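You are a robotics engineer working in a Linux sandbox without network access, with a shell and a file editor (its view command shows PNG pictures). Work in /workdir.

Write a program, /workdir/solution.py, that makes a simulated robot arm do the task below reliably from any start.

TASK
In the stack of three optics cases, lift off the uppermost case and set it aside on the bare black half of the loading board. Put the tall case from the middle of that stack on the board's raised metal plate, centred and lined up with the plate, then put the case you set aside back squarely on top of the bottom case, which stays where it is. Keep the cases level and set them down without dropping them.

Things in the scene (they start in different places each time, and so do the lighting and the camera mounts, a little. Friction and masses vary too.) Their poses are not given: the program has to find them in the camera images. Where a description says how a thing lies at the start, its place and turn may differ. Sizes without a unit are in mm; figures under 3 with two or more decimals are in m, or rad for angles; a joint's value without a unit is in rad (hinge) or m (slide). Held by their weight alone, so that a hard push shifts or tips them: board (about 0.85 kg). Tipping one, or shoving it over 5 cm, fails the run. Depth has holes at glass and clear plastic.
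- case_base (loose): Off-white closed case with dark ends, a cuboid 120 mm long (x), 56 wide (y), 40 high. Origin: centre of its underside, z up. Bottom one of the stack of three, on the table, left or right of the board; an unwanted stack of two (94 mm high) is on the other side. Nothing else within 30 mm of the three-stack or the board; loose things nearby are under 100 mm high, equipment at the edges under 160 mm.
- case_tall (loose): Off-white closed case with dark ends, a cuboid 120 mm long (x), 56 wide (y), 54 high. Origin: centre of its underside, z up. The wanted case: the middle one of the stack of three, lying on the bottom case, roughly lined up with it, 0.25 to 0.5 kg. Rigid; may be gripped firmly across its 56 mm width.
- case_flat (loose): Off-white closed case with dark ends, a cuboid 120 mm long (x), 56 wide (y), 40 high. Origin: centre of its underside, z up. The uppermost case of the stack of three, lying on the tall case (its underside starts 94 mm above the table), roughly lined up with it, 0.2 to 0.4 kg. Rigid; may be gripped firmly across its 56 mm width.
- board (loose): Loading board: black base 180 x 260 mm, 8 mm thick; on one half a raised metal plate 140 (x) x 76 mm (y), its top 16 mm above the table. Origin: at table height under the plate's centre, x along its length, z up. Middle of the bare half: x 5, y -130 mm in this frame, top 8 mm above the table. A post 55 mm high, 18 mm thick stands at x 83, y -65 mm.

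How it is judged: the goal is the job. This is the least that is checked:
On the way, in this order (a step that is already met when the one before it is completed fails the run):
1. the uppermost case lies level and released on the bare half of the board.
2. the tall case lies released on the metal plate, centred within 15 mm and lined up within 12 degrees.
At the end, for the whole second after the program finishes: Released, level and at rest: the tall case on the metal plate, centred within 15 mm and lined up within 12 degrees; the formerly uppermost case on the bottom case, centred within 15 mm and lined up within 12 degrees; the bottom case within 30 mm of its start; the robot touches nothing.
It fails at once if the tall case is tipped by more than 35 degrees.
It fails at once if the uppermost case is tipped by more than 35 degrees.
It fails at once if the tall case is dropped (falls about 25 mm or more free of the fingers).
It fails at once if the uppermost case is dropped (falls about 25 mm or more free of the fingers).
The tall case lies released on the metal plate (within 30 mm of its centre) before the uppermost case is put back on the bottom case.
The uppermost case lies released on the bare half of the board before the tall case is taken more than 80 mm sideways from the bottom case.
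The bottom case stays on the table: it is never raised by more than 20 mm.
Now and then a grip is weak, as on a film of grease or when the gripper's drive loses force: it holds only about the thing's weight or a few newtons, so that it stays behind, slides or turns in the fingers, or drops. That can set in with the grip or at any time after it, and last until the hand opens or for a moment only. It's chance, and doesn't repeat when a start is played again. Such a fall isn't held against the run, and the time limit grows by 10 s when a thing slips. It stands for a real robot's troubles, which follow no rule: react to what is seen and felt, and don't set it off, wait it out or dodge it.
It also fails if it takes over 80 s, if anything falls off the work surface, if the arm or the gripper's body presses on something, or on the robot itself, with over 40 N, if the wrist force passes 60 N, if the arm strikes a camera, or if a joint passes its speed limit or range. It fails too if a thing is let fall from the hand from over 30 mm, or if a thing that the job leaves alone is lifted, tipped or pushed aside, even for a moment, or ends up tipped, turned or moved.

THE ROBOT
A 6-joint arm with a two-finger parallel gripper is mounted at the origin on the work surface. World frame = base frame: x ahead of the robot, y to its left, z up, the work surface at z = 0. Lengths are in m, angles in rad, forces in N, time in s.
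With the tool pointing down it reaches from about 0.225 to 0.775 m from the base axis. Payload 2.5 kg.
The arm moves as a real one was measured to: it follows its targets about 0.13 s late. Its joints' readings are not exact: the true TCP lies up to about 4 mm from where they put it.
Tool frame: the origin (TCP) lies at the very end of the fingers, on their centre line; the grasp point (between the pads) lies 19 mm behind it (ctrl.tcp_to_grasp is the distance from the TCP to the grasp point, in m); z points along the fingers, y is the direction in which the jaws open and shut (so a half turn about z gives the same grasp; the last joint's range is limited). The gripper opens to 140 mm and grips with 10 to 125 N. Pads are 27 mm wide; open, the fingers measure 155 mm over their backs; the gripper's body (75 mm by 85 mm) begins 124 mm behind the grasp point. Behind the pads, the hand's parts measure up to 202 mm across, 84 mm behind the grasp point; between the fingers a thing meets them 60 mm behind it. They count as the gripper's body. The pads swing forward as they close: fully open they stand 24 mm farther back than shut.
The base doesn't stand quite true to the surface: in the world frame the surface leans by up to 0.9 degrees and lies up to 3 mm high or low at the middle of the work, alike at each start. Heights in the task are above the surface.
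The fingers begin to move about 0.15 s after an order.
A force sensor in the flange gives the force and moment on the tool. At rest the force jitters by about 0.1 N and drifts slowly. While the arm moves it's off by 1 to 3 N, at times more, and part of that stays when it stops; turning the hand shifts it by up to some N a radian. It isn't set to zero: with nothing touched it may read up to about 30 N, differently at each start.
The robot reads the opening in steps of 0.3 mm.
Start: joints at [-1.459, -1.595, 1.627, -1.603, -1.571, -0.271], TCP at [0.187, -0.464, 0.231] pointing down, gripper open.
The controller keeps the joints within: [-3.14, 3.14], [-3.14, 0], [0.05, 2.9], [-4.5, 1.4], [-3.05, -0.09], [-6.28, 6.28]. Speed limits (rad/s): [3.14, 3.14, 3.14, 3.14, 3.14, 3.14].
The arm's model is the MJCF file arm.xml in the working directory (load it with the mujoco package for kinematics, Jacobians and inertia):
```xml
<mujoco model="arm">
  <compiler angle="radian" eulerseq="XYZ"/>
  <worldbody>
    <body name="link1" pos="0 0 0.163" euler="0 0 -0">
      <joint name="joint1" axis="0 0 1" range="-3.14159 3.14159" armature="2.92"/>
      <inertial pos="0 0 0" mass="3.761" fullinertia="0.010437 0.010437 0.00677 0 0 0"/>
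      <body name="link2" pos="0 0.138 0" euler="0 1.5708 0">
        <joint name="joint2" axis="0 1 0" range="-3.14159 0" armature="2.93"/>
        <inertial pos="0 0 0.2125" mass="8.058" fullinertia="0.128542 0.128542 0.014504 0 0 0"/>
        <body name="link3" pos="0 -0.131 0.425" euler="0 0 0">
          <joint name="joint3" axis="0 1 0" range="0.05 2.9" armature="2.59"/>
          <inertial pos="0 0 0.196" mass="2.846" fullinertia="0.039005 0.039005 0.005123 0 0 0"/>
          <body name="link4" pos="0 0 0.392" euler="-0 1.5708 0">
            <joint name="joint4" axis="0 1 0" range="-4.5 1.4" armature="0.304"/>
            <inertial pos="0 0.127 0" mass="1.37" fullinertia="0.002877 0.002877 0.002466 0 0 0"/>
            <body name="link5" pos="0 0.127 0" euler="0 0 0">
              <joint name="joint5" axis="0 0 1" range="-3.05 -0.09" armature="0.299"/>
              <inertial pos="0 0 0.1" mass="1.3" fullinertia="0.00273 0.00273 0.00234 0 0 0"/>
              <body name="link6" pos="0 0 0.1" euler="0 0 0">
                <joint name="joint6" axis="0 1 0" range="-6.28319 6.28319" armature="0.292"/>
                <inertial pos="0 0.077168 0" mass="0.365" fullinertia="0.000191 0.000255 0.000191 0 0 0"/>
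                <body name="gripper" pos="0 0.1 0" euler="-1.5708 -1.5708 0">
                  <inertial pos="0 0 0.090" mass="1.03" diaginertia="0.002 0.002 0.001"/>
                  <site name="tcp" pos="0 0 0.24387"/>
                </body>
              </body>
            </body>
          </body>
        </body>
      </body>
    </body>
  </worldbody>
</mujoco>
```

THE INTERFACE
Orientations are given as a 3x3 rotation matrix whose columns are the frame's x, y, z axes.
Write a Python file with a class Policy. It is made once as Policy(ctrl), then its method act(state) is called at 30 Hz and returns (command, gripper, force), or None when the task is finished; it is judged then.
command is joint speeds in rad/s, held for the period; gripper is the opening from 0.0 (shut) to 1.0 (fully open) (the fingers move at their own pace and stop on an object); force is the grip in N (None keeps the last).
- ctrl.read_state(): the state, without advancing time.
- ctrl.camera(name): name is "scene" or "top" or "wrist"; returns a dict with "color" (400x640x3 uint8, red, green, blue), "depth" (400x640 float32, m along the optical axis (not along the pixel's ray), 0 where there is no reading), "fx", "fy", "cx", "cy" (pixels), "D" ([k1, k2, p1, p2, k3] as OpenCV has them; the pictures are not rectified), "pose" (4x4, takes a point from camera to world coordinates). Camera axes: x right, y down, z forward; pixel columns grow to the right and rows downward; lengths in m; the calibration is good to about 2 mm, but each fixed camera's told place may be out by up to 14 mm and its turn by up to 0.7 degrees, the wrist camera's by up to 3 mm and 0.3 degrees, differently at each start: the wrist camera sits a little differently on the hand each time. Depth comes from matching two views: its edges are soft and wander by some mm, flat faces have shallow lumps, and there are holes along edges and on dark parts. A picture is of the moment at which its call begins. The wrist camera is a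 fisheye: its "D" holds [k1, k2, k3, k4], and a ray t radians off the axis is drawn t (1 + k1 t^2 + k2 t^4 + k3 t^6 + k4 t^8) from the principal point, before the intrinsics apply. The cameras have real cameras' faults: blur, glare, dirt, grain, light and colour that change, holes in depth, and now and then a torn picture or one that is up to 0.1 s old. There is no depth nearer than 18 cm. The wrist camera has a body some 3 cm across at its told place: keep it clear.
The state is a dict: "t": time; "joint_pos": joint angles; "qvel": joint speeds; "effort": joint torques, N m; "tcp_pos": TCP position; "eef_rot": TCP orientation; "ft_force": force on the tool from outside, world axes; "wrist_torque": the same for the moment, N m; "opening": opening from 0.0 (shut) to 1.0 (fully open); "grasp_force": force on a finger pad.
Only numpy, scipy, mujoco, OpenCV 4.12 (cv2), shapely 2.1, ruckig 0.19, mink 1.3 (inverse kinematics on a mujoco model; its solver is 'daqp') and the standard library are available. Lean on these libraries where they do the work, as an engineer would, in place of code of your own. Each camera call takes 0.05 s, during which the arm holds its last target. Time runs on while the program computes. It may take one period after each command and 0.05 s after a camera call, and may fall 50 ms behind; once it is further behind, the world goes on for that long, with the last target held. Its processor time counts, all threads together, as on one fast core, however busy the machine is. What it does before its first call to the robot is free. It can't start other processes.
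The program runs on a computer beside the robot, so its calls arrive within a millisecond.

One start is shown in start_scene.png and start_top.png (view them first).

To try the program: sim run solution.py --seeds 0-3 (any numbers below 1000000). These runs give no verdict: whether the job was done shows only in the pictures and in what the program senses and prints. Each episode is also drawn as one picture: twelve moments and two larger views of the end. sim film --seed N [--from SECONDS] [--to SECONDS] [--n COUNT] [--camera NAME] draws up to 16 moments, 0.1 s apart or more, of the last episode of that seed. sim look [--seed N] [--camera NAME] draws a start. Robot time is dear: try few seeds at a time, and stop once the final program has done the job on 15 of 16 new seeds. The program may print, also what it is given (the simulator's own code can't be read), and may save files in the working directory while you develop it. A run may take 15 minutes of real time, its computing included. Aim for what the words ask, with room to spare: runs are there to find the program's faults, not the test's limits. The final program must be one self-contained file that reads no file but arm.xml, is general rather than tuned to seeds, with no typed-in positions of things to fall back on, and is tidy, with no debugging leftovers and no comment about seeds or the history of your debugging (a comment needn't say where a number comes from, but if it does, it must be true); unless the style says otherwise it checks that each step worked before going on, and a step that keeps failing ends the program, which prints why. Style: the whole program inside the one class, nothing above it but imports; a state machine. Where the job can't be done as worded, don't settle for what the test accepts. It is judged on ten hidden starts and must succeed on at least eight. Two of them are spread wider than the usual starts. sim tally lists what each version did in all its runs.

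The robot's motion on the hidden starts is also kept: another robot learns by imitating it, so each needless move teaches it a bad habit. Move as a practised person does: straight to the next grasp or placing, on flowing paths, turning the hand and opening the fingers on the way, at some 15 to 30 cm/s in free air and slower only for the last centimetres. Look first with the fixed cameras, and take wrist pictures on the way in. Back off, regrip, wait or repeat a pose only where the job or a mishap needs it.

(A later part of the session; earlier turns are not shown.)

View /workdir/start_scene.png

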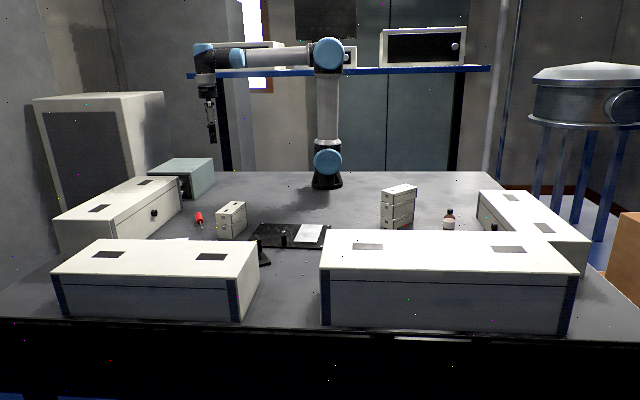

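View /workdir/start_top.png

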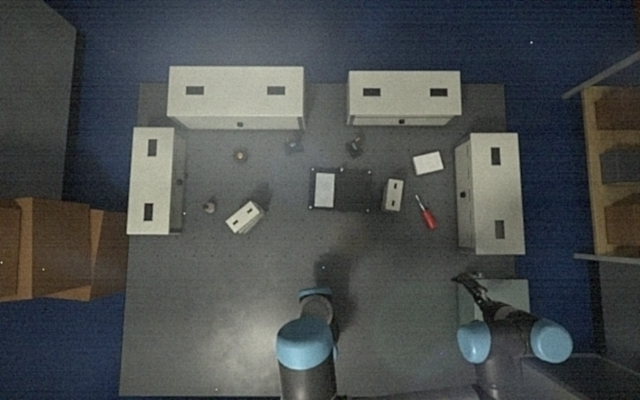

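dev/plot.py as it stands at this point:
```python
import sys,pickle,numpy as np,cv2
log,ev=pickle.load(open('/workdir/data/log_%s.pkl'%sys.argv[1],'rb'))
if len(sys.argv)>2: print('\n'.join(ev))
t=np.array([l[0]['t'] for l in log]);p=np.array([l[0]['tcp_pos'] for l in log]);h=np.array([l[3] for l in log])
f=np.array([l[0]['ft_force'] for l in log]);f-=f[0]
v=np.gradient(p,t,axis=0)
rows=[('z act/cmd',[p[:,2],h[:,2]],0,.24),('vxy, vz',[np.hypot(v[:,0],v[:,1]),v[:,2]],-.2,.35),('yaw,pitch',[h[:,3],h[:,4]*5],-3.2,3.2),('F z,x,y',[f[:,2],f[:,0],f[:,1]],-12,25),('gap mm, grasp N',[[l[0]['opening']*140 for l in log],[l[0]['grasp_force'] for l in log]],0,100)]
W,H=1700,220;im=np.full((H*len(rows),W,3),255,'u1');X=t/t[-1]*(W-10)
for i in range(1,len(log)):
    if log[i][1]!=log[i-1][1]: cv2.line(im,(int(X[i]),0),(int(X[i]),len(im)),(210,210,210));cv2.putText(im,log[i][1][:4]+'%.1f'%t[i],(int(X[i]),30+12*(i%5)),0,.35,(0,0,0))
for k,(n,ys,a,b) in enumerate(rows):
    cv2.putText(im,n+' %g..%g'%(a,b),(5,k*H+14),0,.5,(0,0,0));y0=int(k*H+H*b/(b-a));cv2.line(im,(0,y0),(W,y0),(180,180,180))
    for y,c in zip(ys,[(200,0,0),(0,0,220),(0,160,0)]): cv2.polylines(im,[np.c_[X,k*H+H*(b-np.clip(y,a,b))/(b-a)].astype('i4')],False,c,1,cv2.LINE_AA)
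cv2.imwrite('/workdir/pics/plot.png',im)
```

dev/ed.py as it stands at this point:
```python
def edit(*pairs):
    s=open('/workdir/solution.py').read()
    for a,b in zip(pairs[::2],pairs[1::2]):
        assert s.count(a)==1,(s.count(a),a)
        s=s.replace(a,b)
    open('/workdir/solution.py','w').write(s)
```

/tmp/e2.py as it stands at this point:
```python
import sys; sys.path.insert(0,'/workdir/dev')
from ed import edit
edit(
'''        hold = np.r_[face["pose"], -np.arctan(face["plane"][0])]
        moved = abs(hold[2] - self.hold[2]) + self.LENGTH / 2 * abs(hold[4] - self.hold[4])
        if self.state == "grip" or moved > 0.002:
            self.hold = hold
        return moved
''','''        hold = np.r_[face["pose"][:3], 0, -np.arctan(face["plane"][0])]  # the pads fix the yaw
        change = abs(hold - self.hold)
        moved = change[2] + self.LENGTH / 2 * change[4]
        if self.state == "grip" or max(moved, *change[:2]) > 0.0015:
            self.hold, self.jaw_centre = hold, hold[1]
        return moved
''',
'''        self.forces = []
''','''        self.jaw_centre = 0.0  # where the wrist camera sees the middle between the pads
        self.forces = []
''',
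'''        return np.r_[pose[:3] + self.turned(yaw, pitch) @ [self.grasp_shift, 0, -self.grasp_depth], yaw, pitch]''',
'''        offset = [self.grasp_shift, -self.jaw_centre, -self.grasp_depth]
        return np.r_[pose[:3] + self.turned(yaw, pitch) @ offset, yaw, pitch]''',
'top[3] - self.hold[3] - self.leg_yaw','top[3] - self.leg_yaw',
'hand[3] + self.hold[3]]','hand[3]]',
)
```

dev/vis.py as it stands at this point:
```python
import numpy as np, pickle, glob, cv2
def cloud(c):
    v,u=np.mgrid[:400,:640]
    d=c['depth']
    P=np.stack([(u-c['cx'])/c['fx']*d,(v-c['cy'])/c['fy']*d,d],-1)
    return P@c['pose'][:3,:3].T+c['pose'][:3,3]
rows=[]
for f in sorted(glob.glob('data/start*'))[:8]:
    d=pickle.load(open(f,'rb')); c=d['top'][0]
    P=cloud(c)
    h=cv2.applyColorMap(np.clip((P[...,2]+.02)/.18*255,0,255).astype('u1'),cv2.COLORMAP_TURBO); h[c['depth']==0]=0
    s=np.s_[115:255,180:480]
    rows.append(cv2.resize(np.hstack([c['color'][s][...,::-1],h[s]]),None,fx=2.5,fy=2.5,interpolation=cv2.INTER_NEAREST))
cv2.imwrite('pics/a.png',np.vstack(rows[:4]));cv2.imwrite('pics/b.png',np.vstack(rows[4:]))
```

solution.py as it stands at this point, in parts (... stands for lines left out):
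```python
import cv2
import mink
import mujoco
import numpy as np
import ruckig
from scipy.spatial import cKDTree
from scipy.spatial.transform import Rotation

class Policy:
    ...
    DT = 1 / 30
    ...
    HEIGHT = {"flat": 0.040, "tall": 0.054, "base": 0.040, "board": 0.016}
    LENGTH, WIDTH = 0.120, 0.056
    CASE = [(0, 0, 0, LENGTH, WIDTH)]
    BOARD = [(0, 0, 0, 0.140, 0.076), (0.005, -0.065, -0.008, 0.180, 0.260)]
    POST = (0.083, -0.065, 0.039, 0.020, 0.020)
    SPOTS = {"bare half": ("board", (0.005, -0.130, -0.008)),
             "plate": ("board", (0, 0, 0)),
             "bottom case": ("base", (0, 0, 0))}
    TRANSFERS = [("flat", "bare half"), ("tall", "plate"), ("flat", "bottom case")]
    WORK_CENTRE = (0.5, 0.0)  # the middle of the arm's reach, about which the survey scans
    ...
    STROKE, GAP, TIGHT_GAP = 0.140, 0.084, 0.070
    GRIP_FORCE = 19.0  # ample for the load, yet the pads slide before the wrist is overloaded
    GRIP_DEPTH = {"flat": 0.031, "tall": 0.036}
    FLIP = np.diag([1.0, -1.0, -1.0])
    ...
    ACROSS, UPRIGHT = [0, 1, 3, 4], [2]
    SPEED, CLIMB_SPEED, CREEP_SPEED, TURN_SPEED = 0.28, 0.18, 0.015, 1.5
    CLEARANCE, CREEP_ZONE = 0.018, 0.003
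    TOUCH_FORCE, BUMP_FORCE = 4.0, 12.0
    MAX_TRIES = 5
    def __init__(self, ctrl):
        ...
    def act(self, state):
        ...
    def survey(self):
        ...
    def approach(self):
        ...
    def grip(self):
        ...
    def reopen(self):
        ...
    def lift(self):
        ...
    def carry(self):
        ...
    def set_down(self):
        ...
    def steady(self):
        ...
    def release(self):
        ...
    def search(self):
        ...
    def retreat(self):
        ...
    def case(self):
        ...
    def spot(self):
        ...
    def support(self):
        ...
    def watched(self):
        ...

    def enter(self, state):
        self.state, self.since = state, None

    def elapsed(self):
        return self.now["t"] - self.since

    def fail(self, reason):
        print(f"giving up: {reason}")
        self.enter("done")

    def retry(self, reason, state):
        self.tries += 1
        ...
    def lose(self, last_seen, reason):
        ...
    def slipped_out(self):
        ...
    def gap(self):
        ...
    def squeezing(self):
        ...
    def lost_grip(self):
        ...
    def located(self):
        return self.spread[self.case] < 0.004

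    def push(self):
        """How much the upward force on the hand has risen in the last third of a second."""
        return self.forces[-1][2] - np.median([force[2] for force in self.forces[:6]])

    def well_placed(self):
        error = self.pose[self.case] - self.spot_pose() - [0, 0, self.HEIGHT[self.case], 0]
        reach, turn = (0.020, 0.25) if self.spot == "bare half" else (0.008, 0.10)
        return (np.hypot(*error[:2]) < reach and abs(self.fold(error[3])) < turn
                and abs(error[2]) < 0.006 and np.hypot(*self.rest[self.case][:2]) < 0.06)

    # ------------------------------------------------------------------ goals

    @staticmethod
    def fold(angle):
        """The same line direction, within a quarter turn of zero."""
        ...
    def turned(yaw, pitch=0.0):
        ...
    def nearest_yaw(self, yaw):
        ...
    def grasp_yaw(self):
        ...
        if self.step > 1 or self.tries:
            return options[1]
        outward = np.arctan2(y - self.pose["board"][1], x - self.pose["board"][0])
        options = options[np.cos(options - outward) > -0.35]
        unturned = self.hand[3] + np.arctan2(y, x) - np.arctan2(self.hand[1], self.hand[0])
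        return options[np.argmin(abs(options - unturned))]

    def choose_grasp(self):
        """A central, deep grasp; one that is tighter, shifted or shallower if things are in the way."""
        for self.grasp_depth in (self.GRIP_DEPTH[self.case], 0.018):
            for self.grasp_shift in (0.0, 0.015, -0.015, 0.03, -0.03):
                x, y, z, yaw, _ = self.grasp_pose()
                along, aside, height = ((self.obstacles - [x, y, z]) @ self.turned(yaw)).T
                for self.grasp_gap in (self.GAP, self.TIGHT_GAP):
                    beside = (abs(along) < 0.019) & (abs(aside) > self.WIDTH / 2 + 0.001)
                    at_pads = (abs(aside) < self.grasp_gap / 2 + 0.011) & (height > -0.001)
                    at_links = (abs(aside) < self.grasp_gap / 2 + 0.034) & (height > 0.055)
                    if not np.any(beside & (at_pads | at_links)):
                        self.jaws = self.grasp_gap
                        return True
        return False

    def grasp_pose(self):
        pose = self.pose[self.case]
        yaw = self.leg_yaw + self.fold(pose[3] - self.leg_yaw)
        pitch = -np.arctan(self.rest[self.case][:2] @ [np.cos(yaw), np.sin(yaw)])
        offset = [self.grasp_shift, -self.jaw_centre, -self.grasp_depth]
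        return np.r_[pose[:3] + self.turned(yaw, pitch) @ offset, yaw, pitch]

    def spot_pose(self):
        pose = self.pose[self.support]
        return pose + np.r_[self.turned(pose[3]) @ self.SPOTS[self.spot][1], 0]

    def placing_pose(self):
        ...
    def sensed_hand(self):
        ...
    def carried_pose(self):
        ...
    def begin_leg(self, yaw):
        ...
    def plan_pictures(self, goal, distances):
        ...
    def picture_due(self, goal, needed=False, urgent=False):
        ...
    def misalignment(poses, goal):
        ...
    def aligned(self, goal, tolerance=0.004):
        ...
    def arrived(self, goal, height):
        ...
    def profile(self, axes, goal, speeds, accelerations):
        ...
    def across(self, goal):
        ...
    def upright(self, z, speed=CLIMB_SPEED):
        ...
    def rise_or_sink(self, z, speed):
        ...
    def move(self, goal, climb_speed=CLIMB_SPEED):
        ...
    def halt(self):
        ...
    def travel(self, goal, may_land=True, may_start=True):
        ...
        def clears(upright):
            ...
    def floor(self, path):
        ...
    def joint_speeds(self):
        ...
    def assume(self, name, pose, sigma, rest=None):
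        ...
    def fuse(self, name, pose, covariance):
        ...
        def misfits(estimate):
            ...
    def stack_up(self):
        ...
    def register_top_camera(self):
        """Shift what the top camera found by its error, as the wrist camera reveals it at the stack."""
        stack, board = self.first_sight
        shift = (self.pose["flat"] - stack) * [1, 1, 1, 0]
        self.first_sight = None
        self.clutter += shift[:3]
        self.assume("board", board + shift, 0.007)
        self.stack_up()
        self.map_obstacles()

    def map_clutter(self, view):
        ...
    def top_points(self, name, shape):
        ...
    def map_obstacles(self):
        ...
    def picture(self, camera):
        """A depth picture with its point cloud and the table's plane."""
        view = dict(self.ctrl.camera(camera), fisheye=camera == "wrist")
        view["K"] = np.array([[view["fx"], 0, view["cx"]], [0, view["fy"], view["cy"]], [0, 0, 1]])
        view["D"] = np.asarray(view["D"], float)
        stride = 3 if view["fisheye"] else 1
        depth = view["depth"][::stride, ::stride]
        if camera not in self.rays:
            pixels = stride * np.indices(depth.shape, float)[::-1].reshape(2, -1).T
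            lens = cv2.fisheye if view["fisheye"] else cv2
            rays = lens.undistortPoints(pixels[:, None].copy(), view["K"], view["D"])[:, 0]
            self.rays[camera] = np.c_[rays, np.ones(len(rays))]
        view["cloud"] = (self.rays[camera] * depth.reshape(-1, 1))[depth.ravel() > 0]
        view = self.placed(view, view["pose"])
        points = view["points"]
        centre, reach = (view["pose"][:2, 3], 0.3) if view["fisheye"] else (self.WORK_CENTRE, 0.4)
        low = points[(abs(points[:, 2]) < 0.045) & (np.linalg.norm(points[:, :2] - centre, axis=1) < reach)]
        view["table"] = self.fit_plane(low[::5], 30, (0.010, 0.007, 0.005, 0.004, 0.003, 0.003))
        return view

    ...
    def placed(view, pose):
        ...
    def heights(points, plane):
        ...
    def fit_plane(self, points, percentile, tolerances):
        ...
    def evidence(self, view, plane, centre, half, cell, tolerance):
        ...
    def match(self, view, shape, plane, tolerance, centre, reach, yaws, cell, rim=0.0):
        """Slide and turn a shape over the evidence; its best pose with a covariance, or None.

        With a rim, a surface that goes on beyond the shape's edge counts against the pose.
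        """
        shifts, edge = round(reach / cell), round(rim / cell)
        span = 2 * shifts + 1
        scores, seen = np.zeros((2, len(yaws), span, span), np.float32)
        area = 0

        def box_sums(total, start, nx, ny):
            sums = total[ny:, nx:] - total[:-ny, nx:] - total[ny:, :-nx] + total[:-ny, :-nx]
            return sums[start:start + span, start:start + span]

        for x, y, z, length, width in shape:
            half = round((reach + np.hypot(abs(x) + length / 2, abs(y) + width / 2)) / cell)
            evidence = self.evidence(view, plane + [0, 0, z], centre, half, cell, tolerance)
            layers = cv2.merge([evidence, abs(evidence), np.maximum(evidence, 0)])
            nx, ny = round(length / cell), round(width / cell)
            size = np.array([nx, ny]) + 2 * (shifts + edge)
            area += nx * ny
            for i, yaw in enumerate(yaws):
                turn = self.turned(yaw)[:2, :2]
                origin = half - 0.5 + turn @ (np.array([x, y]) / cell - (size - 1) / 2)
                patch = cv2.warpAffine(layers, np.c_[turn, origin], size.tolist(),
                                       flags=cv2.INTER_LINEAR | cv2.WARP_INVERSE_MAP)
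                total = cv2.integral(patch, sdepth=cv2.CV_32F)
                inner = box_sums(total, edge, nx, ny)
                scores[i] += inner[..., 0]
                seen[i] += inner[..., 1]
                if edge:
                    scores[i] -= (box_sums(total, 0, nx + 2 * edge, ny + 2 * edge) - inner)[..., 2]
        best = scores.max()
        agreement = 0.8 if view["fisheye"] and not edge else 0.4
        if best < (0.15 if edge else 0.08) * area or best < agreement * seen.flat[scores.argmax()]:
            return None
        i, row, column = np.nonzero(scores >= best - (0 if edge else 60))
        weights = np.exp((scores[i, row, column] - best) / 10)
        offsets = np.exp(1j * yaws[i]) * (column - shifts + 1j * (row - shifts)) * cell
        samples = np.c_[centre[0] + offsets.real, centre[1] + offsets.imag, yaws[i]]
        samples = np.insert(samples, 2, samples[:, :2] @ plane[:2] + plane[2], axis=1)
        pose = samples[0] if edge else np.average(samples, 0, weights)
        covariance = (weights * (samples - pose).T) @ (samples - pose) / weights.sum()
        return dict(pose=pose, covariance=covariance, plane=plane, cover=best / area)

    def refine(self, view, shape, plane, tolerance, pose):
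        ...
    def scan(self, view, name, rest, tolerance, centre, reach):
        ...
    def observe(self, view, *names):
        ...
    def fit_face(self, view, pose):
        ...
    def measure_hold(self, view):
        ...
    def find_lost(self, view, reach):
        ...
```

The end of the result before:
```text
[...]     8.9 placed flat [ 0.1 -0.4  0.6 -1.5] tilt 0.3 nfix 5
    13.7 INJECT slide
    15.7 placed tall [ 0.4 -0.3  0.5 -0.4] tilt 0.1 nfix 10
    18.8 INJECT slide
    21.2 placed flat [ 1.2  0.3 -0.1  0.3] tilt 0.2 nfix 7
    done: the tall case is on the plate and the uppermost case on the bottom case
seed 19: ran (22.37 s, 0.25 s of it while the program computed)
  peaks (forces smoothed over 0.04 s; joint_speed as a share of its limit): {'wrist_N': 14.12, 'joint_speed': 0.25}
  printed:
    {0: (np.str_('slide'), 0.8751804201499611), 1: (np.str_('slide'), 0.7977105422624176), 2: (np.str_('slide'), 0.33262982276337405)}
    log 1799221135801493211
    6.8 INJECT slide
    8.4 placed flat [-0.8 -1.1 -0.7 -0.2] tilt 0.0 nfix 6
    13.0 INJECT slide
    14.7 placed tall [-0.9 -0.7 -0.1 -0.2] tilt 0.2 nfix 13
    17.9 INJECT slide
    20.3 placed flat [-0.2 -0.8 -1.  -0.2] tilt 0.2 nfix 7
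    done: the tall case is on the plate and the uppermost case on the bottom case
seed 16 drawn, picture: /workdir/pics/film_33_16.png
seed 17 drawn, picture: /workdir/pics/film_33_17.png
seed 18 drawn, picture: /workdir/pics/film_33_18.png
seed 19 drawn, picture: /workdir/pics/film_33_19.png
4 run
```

```bash
cd /workdir; for t in 1799221135738727927 1799221135796108728 1799221135837427187 1799221135801493211; do python dev/plot.py $t v | grep 'hold.*lift'; done; python dev/plot.py 1799221135738727927; sed -n 20,290p solution.py; awk 'length>120' solution.py
```

View /workdir/pics/plot.png

```text
   3.74 hold [ 0.2  2.1 30.6  0.  -0.1] lift w 2.8
   9.31 hold [-1.7  2.3 36.3  0.  -0.2] lift w 5.2
   14.61 hold [-0.1  1.9 24.1  0.  -0.6] lift w 0.9
   16.31 hold [ 0.   1.7 30.6  0.  -0.4] lift w 3.4
   5.08 hold [ 0.5  2.  30.5  0.  -0.7] lift w 3.7
   12.23 hold [ 2.3  2.6 35.7  0.  -0.7] lift w 3.9
   17.70 hold [ 0.2  1.5 30.6  0.  -0.8] lift w 3.7
   5.20 hold [-0.3  1.  31.1  0.  -0.7] lift w 2.3
   12.42 hold [ 2.   1.3 36.2  0.  -0.7] lift w 3.6
   17.90 hold [-0.1  1.  30.9  0.  -0.8] lift w 3.0
   5.02 hold [-2.6  3.3 30.   0.   0.3] lift w 5.0
   11.83 hold [-1.8  3.2 35.1  0.   0.4] lift w 4.5
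   16.92 hold [ 0.3  2.6 28.8  0.   0.1] lift w 4.5
   17.03 hold [ 0.3  2.6 28.8  0.   0.1] lift w 4.6
    for (search) and picked up where it lies. Each state is a method run once per period.

    A thing's pose is (x, y, z, yaw) of the middle of its top face. The hand's pose is
    (x, y, z, yaw, pitch) of the TCP, where pitch turns it about the line of the jaws.
    A plane (a, b, c) stands for z = a x + b y + c.
    """

    DT = 1 / 30

    # Things. A shape is a list of level rectangles (x, y, z, length, width) about the pose.
    HEIGHT = {"flat": 0.040, "tall": 0.054, "base": 0.040, "board": 0.016}
    LENGTH, WIDTH = 0.120, 0.056
    CASE = [(0, 0, 0, LENGTH, WIDTH)]
    BOARD = [(0, 0, 0, 0.140, 0.076), (0.005, -0.065, -0.008, 0.180, 0.260)]
    POST = (0.083, -0.065, 0.039, 0.020, 0.020)
    SPOTS = {"bare half": ("board", (0.005, -0.130, -0.008)),
             "plate": ("board", (0, 0, 0)),
             "bottom case": ("base", (0, 0, 0))}
    TRANSFERS = [("flat", "bare half"), ("tall", "plate"), ("flat", "bottom case")]
    WORK_CENTRE = (0.5, 0.0)  # the middle of the arm's reach, about which the survey scans

    # Hand.
    STROKE, GAP, TIGHT_GAP = 0.140, 0.084, 0.070
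    GRIP_FORCE = 19.0  # ample for the load, yet the pads slide before the wrist is overloaded
    GRIP_DEPTH = {"flat": 0.031, "tall": 0.036}
    FLIP = np.diag([1.0, -1.0, -1.0])

    # Motion.
    ACROSS, UPRIGHT = [0, 1, 3, 4], [2]
    SPEED, CLIMB_SPEED, CREEP_SPEED, TURN_SPEED = 0.28, 0.18, 0.015, 1.5
    CLEARANCE, CREEP_ZONE = 0.018, 0.003
    TOUCH_FORCE, BUMP_FORCE = 4.0, 12.0
    MAX_TRIES = 5

    def __init__(self, ctrl):
        self.ctrl = ctrl
        self.arm = mink.Configuration(mujoco.MjModel.from_xml_path("arm.xml"))
        self.ik_task = mink.FrameTask("tcp", "site", position_cost=1.0, orientation_cost=1.0)
        self.ik_limits = [mink.ConfigurationLimit(self.arm.model),
                          mink.VelocityLimit(self.arm.model, {f"joint{i}": 2.6 for i in range(1, 7)})]
        self.hand, self.velocity, self.acceleration = np.zeros((3, 5))  # the commanded motion
        self.jaws = self.STROKE
        self.hold = None  # the held case's (x, y, z, yaw, pitch) in the hand's frame
        self.jaw_centre = 0.0  # where the wrist camera sees the middle between the pads
        self.forces = []
        self.rays = {}
        self.fixes, self.pose, self.spread = {}, {}, {}
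        self.rest = {}  # the plane of each thing's top, above the table's
        self.step, self.tries = 0, 0
        self.enter("survey")

    def act(self, state):
        self.now = state
        self.forces = self.forces[-11:] + [state["ft_force"]]
        while self.state != "done":
            self.fresh = self.since is None
            if self.fresh:
                self.since = state["t"]
            getattr(self, self.state)()
            if self.since is not None:
                return self.joint_speeds(), self.jaws / self.STROKE, self.GRIP_FORCE
        return None

    # ------------------------------------------------------------------ states

    def survey(self):
        """Find the stack, the board and everything to keep clear of, with the top camera."""
        self.arm.update(self.now["joint_pos"])
        self.hand = self.sensed_hand()
        view = self.picture("top")
        levels = {"flat": sum(self.HEIGHT[name] for name in ("base", "tall", "flat")),
                  "board": self.HEIGHT["board"]}
        for name, tolerance in (("flat", 0.010), ("board", 0.004)):
            rest = np.array([0, 0, levels[name]])
            found = self.scan(view, name, rest, tolerance, self.WORK_CENTRE, 0.45)
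            if found is None:
                return self.retry("the top camera does not show the three-stack and the board", "survey")
            self.assume(name, found["pose"], 0.02, rest)
        self.stack_up()
        self.first_sight = self.pose["flat"], self.pose["board"]
        self.clutter = self.map_clutter(view)
        hand = np.eye(4)
        hand[:3, :3], hand[:3, 3] = self.now["eef_rot"] @ self.FLIP, self.now["tcp_pos"]
        self.mount = np.linalg.inv(hand) @ self.ctrl.camera("wrist")["pose"]
        self.tries = 0
        self.enter("approach")

    def approach(self):
        """Go to the case and straddle it, refining its pose with wrist pictures on the way."""
        if self.fresh:
            self.begin_leg(self.grasp_yaw())
            self.plan_pictures(self.pose[self.case], [0.06] if self.located() else [0.26, 0.14, 0.06])
            if not self.choose_grasp():
                return self.fail(f"no room for the fingers beside the {self.case} case")
        if self.picture_due(self.grasp_pose(), needed=not self.located()):
            self.observe(self.picture("wrist"), self.case, *self.watched())
            if self.first_sight is not None and self.located():
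                self.register_top_camera()
        self.goal = self.grasp_pose()
        self.travel(self.goal, may_land=self.located())
        if self.push() > self.BUMP_FORCE:
            self.halt()
            self.lose(self.pose[self.case], f"the fingers bumped on the way to the {self.case} case")
        elif self.located() and self.arrived(self.goal, 0.002):
            self.enter("grip")
        elif self.extra_pictures > 3:
            self.lose(self.pose[self.case], f"the {self.case} case is not where it was expected")

    def grip(self):
        """Close on the case, check width and force, and measure how it sits in the hand."""
        self.jaws = 0.0
        if self.elapsed() < 0.22:  # the pads have not touched yet
            self.empty_force = np.mean([force[2] for force in self.forces[-4:]])
        self.move(self.goal)
        if -0.002 < self.gap() - self.WIDTH < 0.005 and self.squeezing():
            self.hold = np.array([-self.grasp_shift, self.jaw_centre, self.grasp_depth, 0, 0])
            view = self.picture("wrist")
            self.measure_hold(view)
            self.observe(view, "board")
            self.source, self.first_hold = self.carried_pose(), self.hold
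            self.enter("lift")
        elif self.elapsed() > 1.0:
            self.retry(f"no firm grip on the {self.case} case", "reopen")

    def reopen(self):
        """Let go of a case that has not been lifted, to grip it anew."""
        self.jaws = self.grasp_gap
        self.move(self.goal)
        if self.elapsed() > 0.4:
            self.assume(self.case, self.pose[self.case], 0.01)
            self.enter("approach")

    def lift(self):
        """Start straight up; go on once it is seen and felt that the case has come along."""
        if self.fresh:
            self.returning = self.landed = self.second_look = False
            self.begin_leg(self.nearest_yaw(self.spot_pose()[3]))
        self.travel(self.placing_pose(), may_land=False, may_start=False)
        if self.lost_grip():
            self.slipped_out()
        elif self.now["tcp_pos"][2] > self.leg_start[2] + (0.017 if self.second_look else 0.006):
            self.measure_hold(self.picture("wrist"))
            slide = self.first_hold[2] - self.hold[2]
            weight = self.empty_force - np.mean([force[2] for force in self.forces[-3:]])
            self.returning = slide > 0.003 or not self.squeezing()
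            if self.returning:
                self.retry(f"the grip on the {self.case} case is weak", "steady")
            elif self.second_look or (slide < 0.0015 and weight > 1.5):
                self.jaw_centre = self.hold[1]
                self.enter("carry")
            self.second_look = True

    def carry(self):
        """Take the case to just above its spot, watching the spot and the grip on the way."""
        if self.fresh:
            self.landed = False
            well_known = self.spread[self.support] < 0.0025
            self.plan_pictures(self.placing_pose(), [0.035] if well_known else [0.17, 0.10, 0.035])
        grip_stirred = abs(self.now["grasp_force"] - self.grip_felt) > 0.8 or not self.squeezing()
        if self.picture_due(self.placing_pose(), urgent=grip_stirred):
            view = self.picture("wrist")
            self.measure_hold(view)
            self.observe(view, *self.watched())
        if self.lost_grip():
            return self.slipped_out()
        above = self.placing_pose() + [0, 0, max(self.CREEP_ZONE, self.spread[self.support]), 0, 0]
        self.travel(above)
        if self.push() > self.BUMP_FORCE:
            self.halt()
            self.retry(f"the {self.case} case touched something early", "steady")
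        elif self.arrived(above, 0.001):
            self.enter("set_down")

    def set_down(self):
        """Creep down until the wrist feels the case land."""
        lowest = self.placing_pose() - [0, 0, 0.012, 0, 0]
        self.move(lowest, self.CREEP_SPEED)
        if self.lost_grip():
            self.slipped_out()
        elif self.push() > self.TOUCH_FORCE or self.now["tcp_pos"][2] < lowest[2] + 0.001:
            self.halt()
            self.landed = True
            self.enter("steady")

    def steady(self):
        """Stop and see how the case sits in the hand; let go only if it is level and down."""
        if self.fresh:
            self.velocity[2] = self.acceleration[2] = 0.0
            self.goal = self.hand.copy()
        self.move(self.goal)
        still = self.elapsed() > (0.0 if self.landed else 0.35)
        if still:
            self.measure_hold(self.picture("wrist"))
        if self.lost_grip():
            self.slipped_out()
        elif still:
            goal = self.placing_pose()
            slack = 0.006 if self.landed else 0.002
            if self.aligned(goal, 0.006) and self.now["tcp_pos"][2] < goal[2] + slack:
                return self.enter("release")
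            self.begin_leg(self.hand[3])
            if self.landed:
                self.retry(f"the {self.case} case has not come down level", "carry")
            else:
                self.enter("carry")

    def release(self):
        """Open the fingers and check in a picture that the case lies where it should."""
        if self.fresh:
            self.jaws = self.grasp_gap if self.returning else self.GAP
            self.assume(self.case, self.carried_pose(), 0.01)
            self.hold = None
        self.move(self.goal)
        if self.gap() < self.WIDTH + 0.010:
            if self.elapsed() > 2.0:
                self.fail("the fingers do not open")
            return
        view = self.picture("wrist")
        self.observe(view, "board")
        face = self.fit_face(view, self.pose[self.case])
        if face is None or view["table"] is None:
            if self.elapsed() > 0.7:
                self.lose(self.pose[self.case], f"the {self.case} case is not seen after its release")
            return
        self.assume(self.case, face["pose"], 0.0025, face["plane"] - view["table"])
        if self.returning:
            self.enter("approach")
        elif self.well_placed():
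            self.step, self.tries = self.step + 1, 0
            self.enter("approach" if self.step < len(self.TRANSFERS) else "retreat")
        else:
            self.retry(f"the {self.case} case does not lie well on the {self.spot}", "approach")

    def search(self):
        """Look for a lost case from above the place where it was last known to be."""
        if self.fresh:
            self.jaws = self.GAP
            self.begin_leg(self.hand[3])
            self.goal = np.r_[self.pose[self.case][:2], 0, self.hand[3], 0]
            self.goal[2] = self.floor(self.goal[None])[0] + self.CLEARANCE + 0.04 * self.searches
        self.travel(self.goal)
        if self.arrived(self.goal, 0.001) and self.elapsed() > 0.5:
            if self.find_lost(self.picture("wrist"), 0.12) or self.find_lost(self.picture("top"), 0.25):
                self.enter("approach")
            elif self.searches < 2:
                self.searches += 1
                self.enter("search")
            else:
                self.fail(f"the {self.case} case is not found lying upright")

    def retreat(self):
        """Take the hand up, clear of the last case."""
        if self.fresh:
            self.goal[2] = self.pose["flat"][2] + 0.04
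        self.move(self.goal)
        if self.now["tcp_pos"][2] > self.goal[2] - 0.002:
            print("done: the tall case is on the plate and the uppermost case on the bottom case")
            self.enter("done")

    # ------------------------------------------------------------------ bookkeeping and checks

    @property
    def case(self):
        return self.TRANSFERS[self.step][0]

    @property
    def spot(self):
        return self.TRANSFERS[self.step][1]

    @property
    def support(self):
```

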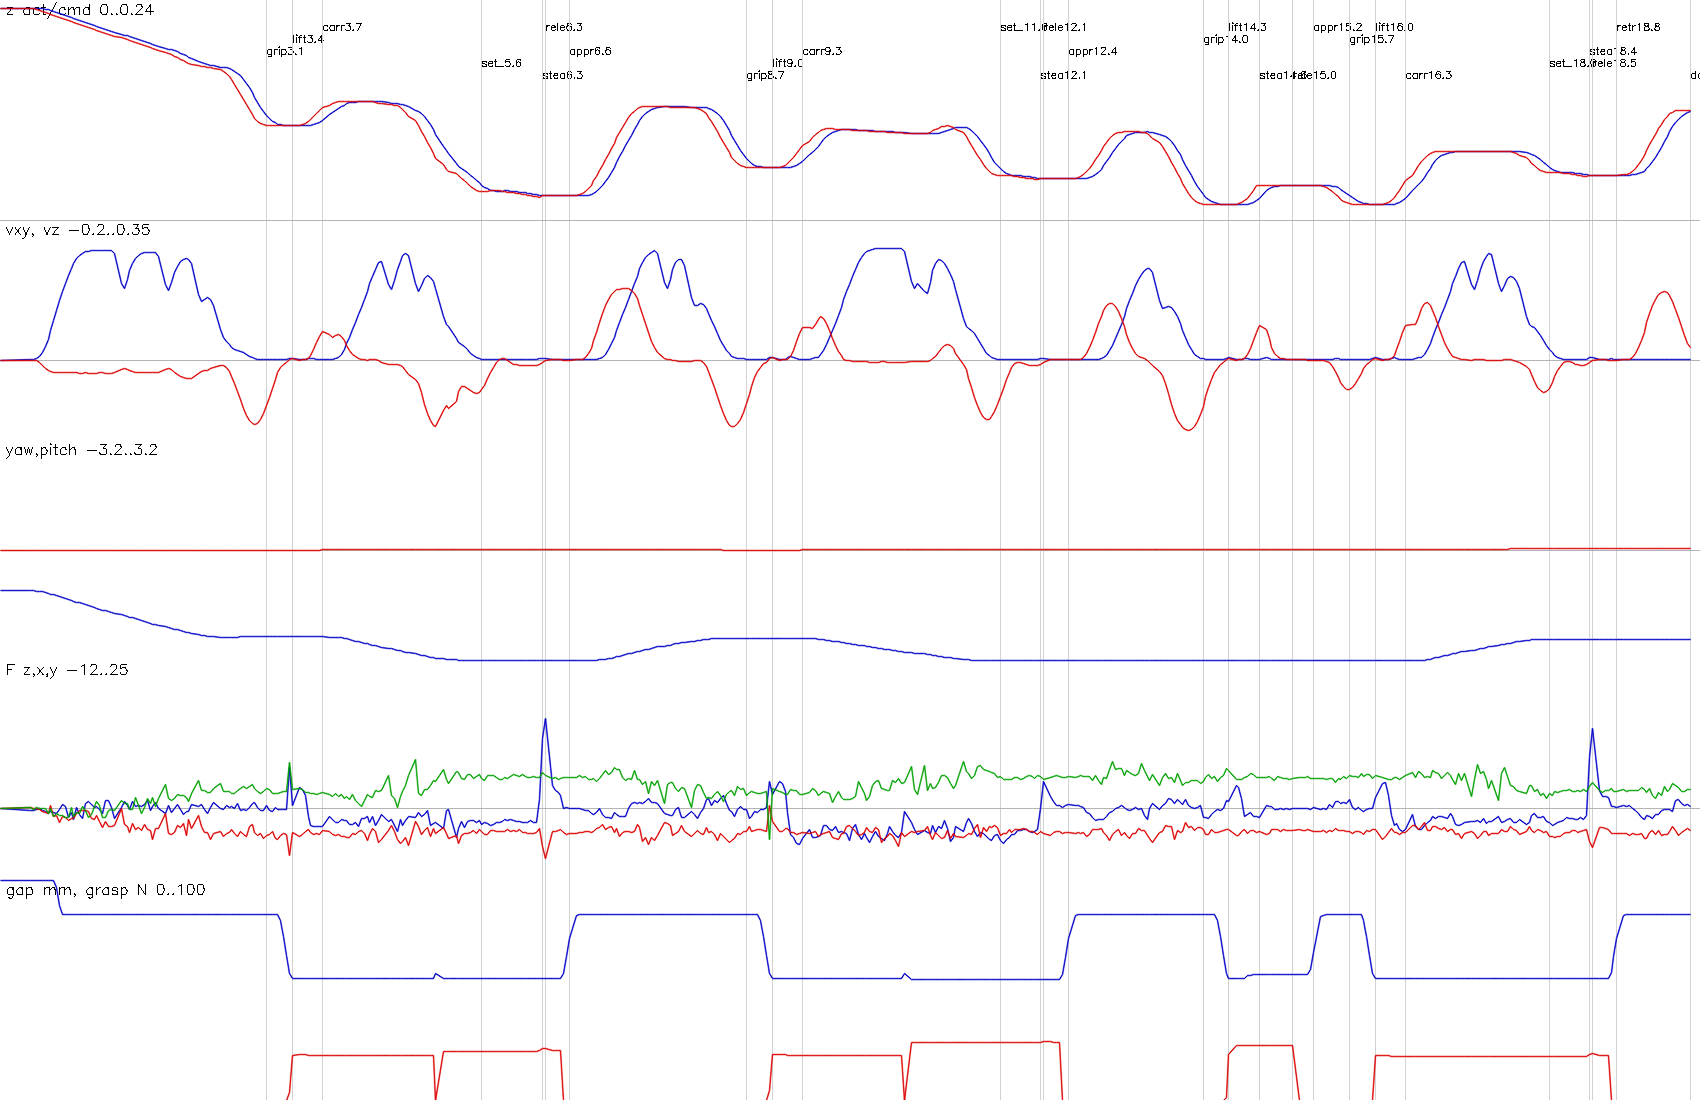

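```bash
cd /workdir; cat > /tmp/e6.py <<'E'
import sys; sys.path.insert(0,'/workdir/dev')
from ed import edit
s=open('/workdir/solution.py').read()
a=s.index('    def choose_grasp'); b=s.index('    def grasp_pose')
s=s[:a]+'''    def choose_grasp(self):
        """A central, deep grasp; one that is tighter, shifted or shallower if things are in the way."""
        for depth, shift in itertools.product((self.GRIP_DEPTH[self.case], 0.018), (0, 0.015, -0.015, 0.03, -0.03)):
            self.grasp_depth, self.grasp_shift = depth, shift
            gap = self.free_gap(self.grasp_pose())
            if gap:
                self.jaws = self.grasp_gap = gap
                return True
        return False

    def free_gap(self, hand):
        """The wider opening for which the fingers have room at a pose of the hand, or None."""
        along, aside, height = ((self.obstacles - hand[:3]) @ self.turned(hand[3])).T
        beside = (abs(along) < 0.019) & (abs(aside) > self.WIDTH / 2 + 0.001)
        for gap in (self.GAP, self.TIGHT_GAP):
            at_pads = (abs(aside) < gap / 2 + 0.011) & (height > -0.001)
            at_links = (abs(aside) < gap / 2 + 0.034) & (height > 0.055)
            if not np.any(beside & (at_pads | at_links)):
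                return gap
        return None

'''+s[b:]
open('/workdir/solution.py','w').write(s)
edit(
'import cv2\n','import itertools\n\nimport cv2\n',
'    MAX_TRIES = 5\n','\n    # Patience: mishaps in one transfer, and seconds in one state.\n    MAX_TRIES, STATE_TIMEOUT = 5, 10.0\n',
'''            getattr(self, self.state)()
''','''            if self.elapsed() > self.STATE_TIMEOUT:
                self.fail(f"the state '{self.state}' does not come to an end")
            else:
                getattr(self, self.state)()
''',
'''            if self.elapsed() > 2.0:
                self.fail("the fingers do not open")
''','',
'self.grasp_gap if self.returning else self.GAP','self.free_gap(self.hand) or self.TIGHT_GAP',
'''            self.step, self.tries = self.step + 1, 0
            self.enter("approach" if self.step < len(self.TRANSFERS) else "retreat")
''','''            self.next_transfer()
''',
'''    def fail(self, reason):''','''    def next_transfer(self):
        offset, turn, _ = self.placing_error()
        print(f"{self.now['t']:.1f} s: the {self.case} case lies on the {self.spot}, "
              f"{1000 * offset:.1f} mm and {np.degrees(turn):.1f} degrees off")
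        self.step, self.tries = self.step + 1, 0
        self.enter("approach" if self.step < len(self.TRANSFERS) else "retreat")

    def fail(self, reason):''',
'''    def well_placed(self):
        error = self.pose[self.case] - self.spot_pose() - [0, 0, self.HEIGHT[self.case], 0]
        reach, turn = (0.020, 0.25) if self.spot == "bare half" else (0.008, 0.10)
        return (np.hypot(*error[:2]) < reach and abs(self.fold(error[3])) < turn
                and abs(error[2]) < 0.006 and np.hypot(*self.rest[self.case][:2]) < 0.06)
''','''    def placing_error(self):
        """How far the case is from its spot: sideways, in yaw and in height."""
        error = self.pose[self.case] - self.spot_pose() - [0, 0, self.HEIGHT[self.case], 0]
        return np.array([np.hypot(*error[:2]), abs(self.fold(error[3])), abs(error[2])])

    def well_placed(self):
        limits = (0.020, 0.25, 0.006) if self.spot == "bare half" else (0.008, 0.10, 0.006)
        return np.all(self.placing_error() < limits) and np.hypot(*self.rest[self.case][:2]) < 0.06
''',
'''            if self.find_lost(self.picture("wrist"), 0.12) or self.find_lost(self.picture("top"), 0.25):
                self.enter("approach")
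''','''            view = self.picture("wrist")
            self.observe(view, *self.watched())
            seen_closely = self.find_lost(view, 0.12)
            if seen_closely and self.well_placed():
                self.next_transfer()
            elif seen_closely or self.find_lost(self.picture("top"), 0.25):
                self.enter("approach")
''',
'self.goal[2] = self.pose["flat"][2] + 0.04','self.goal[2] = max(self.hand[2], self.pose["flat"][2] + 0.04)',
'''        self.rays = {}
''','''        self.rays = {}
        self.top_shift = np.zeros(3)  # the correction to the top camera's told place
''',
'        self.clutter += shift[:3]\n','        self.top_shift = shift[:3]\n        self.clutter += self.top_shift\n',
'''        view = self.placed(view, view["pose"])
''','''        pose = np.array(view["pose"])
        if camera == "top":
            pose[:3, 3] += self.top_shift
        view = self.placed(view, pose)
''',
'scores[i] -= (box_sums','scores[i] -= 2 * (box_sums',
'self.WORK_CENTRE, 0.45)','self.WORK_CENTRE, 0.5)',
'agreement = 0.8 if view["fisheye"] and not edge else 0.4','agreement = 0.3 if edge else 0.8 if view["fisheye"] else 0.4',
)
E
python /tmp/e6.py; awk 'length>120' solution.py; cat > dev/off2.py <<'E'
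import sys; sys.path.insert(0,'/workdir')
import numpy as np,pickle,glob,cv2
from solution import Policy
np.set_printoptions(precision=0,suppress=True,linewidth=200)
class C:
    def camera(s,n): return s.d[n]
U=np.array([1e3,1e3,1e3,57.3]); rng=np.random.default_rng(0)
d0=pickle.load(open(glob.glob('data/start*')[0],'rb'))
tops=[pickle.load(open(f,'rb'))['top'][0] for f in glob.glob('data/start*')]
P=[pickle.load(open(f,'rb')) for f in glob.glob('data/pics*')]
tops+=[dict(p[0][4],depth=p[0][4]['depth'].astype('f4')) for p in P]
for t in tops:
    out=[]
    for frac in(0,.3,.55):
        n=cv2.GaussianBlur(rng.normal(size=(400,640)),(0,0),2); dd=t['depth'].copy()
        if frac: dd[n<np.quantile(n,frac)]=0
        c=C(); c.d={'top':dict(t,depth=dd),'wrist':d0['wrist'][0]}; p=Policy(c); p.act(d0['st'])
        out.append(np.r_[p.pose['flat']*U,p.pose['board']*U] if p.state=='approach' else np.full(8,np.nan))
    print(out[0],out[1]-out[0],out[2]-out[0])
# cover and failures of in-hand / release fits
cov=[]
for pics in P:
    c=C(); p=Policy(c); r=[]
    for st,state,step,cam,im in pics:
        if state in('release','grip'):
            c.d={'wrist':dict(im,depth=im['depth'].astype('f4'))}; v=p.picture('wrist'); R=st['eef_rot']
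            f=p.fit_face(v,np.r_[st['tcp_pos']+[0,0,.028],np.arctan2(R[1,0],R[0,0])]); r.append(f['cover']*100 if f else -1)
    print(np.array(r))
E
OMP_NUM_THREADS=1 python dev/off2.py
```

```text
[554. 193. 128.  93. 548.  11.  10. 355.] [-0.  1. -0. -0. -0.  0. -0. -0.] [ 1. -0.  0.  1. -0. -1.  0. -0.]
[ 542. -235.  118.   11.  659.   77.   -0.  350.] [ 0. -1.  0.  1. -0.  0.  0.  0.] [-2.  1.  0.  0.  1. -0.  0. -0.]
[578. 185. 140.  49. 613. -50.  23.  -3.] [-1.  0.  0.  0. -1.  0.  0.  1.] [-2. -0. -0.  2. -1.  0.  0.  1.]
0.0 s: the top camera does not show the three-stack and the board; recovering
0.0 s: the top camera does not show the three-stack and the board; recovering
0.0 s: the top camera does not show the three-stack and the board; recovering
0.0 s: the top camera does not show the three-stack and the board; recovering
0.0 s: the top camera does not show the three-stack and the board; recovering
giving up: the top camera does not show the three-stack and the board
[ 533. -279.  135.   34.  515.   36.   17.  355.] [-0. -0. -0. -0. -0.  0.  0.  0.] [nan nan nan nan nan nan nan nan]
[ 543. -292.  144.  131.  612.   31.   27.  351.] [ 2. -2.  0. -3.  0. -0.  0. -0.] [-1. -1.  0.  2.  1.  0.  0. -0.]
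[ 450. -279.  140.  106.  506.   98.   23.  349.] [-0.  1. -0. -1. -0. -0.  0. -0.] [-1. -1. -0. -3. -1. -0.  0. -0.]
[ 534. -331.  143.   32.  555.   -3.   23.    2.] [ 2. -0.  0.  1.  0. -0. -0.  0.] [ 0.  1. -1. -1.  1. -0. -0. -1.]
[ 562. -236.  125.   71.  611.  188.   12.   10.] [ 0. -0.  0. -1.  1.  1. -0. -1.] [ 1.  2.  0.  0. -0. -0. -0. -0.]
[621. 296. 141. 115. 633.  65.  21. 350.] [-1.  1.  0.  0. -1.  0. -0.  0.] [-4.  3.  0. -5.  1.  1. -0. -0.]
[ 553. -232.  136.   36.  594.  124.   16.  357.] [ 0.  0. -0.  0.  0. -0.  0.  0.] [ 3.  2. -0.  3.  0. -0. -0.  0.]
[ 595. -175.  126.   99.  454.  200.   12.  352.] [ 1.  1.  0. -0.  0. -0. -0.  0.] [-0. -1. -0. -0.  0.  0. -0.  0.]
[550. 308. 130. 174. 541.  16.  11. 352.] [-0. -0.  0. -0. -0.  0.  0.  0.] [-5. -1. -0.  0. -0.  0. -0.  0.]
[ 416. -331.  128.   91.  684.  128.   12.  352.] [-1.  2.  0.  3.  1. -0.  0. -0.] [-1. -0.  0.  2. -0. -0. -0.  0.]
[621. 296. 141. 115. 633.  65.  21. 350.] [ 1. -1. -0. -1. -0.  0. -0.  0.] [ 2. -2.  0.  1. -0. -0.  0. -0.]
0.0 s: the top camera does not show the three-stack and the board; recovering
0.0 s: the top camera does not show the three-stack and the board; recovering
0.0 s: the top camera does not show the three-stack and the board; recovering
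0.0 s: the top camera does not show the three-stack and the board; recovering
0.0 s: the top camera does not show the three-stack and the board; recovering
giving up: the top camera does not show the three-stack and the board
[430. 241. 140.  31. 623. 142.  20.   9.] [ 2.  2. -0. -0.  1.  1.  0. -1.] [nan nan nan nan nan nan nan nan]
[478. 351. 137.   3. 625.  27.  15.  -3.] [ -1.   0.  -0.  -0.   1.   0.   0. 360.] [-1. -1.  0.  1.  0.  0. -0. -0.]
[514. 367. 130. 131. 497.  43.   9. 349.] [ 2. -3. -0. -2.  0. -0. -0. -0.] [-1. -0. -0. -2. -1. -1. -0.  0.]
[71. 74. 77. 74. 80. 75. 80.]
[76. 78. 81. 84. 79. 80. 81. 83.]
[74.]
[72. 81. 71. 81. 76. 84.]
[75. 83. 76. 79. 76. 78. 77. 84.]
[71. 74. 84. 75. 76. 76. 80. 74. 84. 73. 83.]
[82. 77. 83. 76. 82. 75.]
[73. 77. 75. 76. 71. 82.]
[77. 80. 80. 87. 77. 85.]
```

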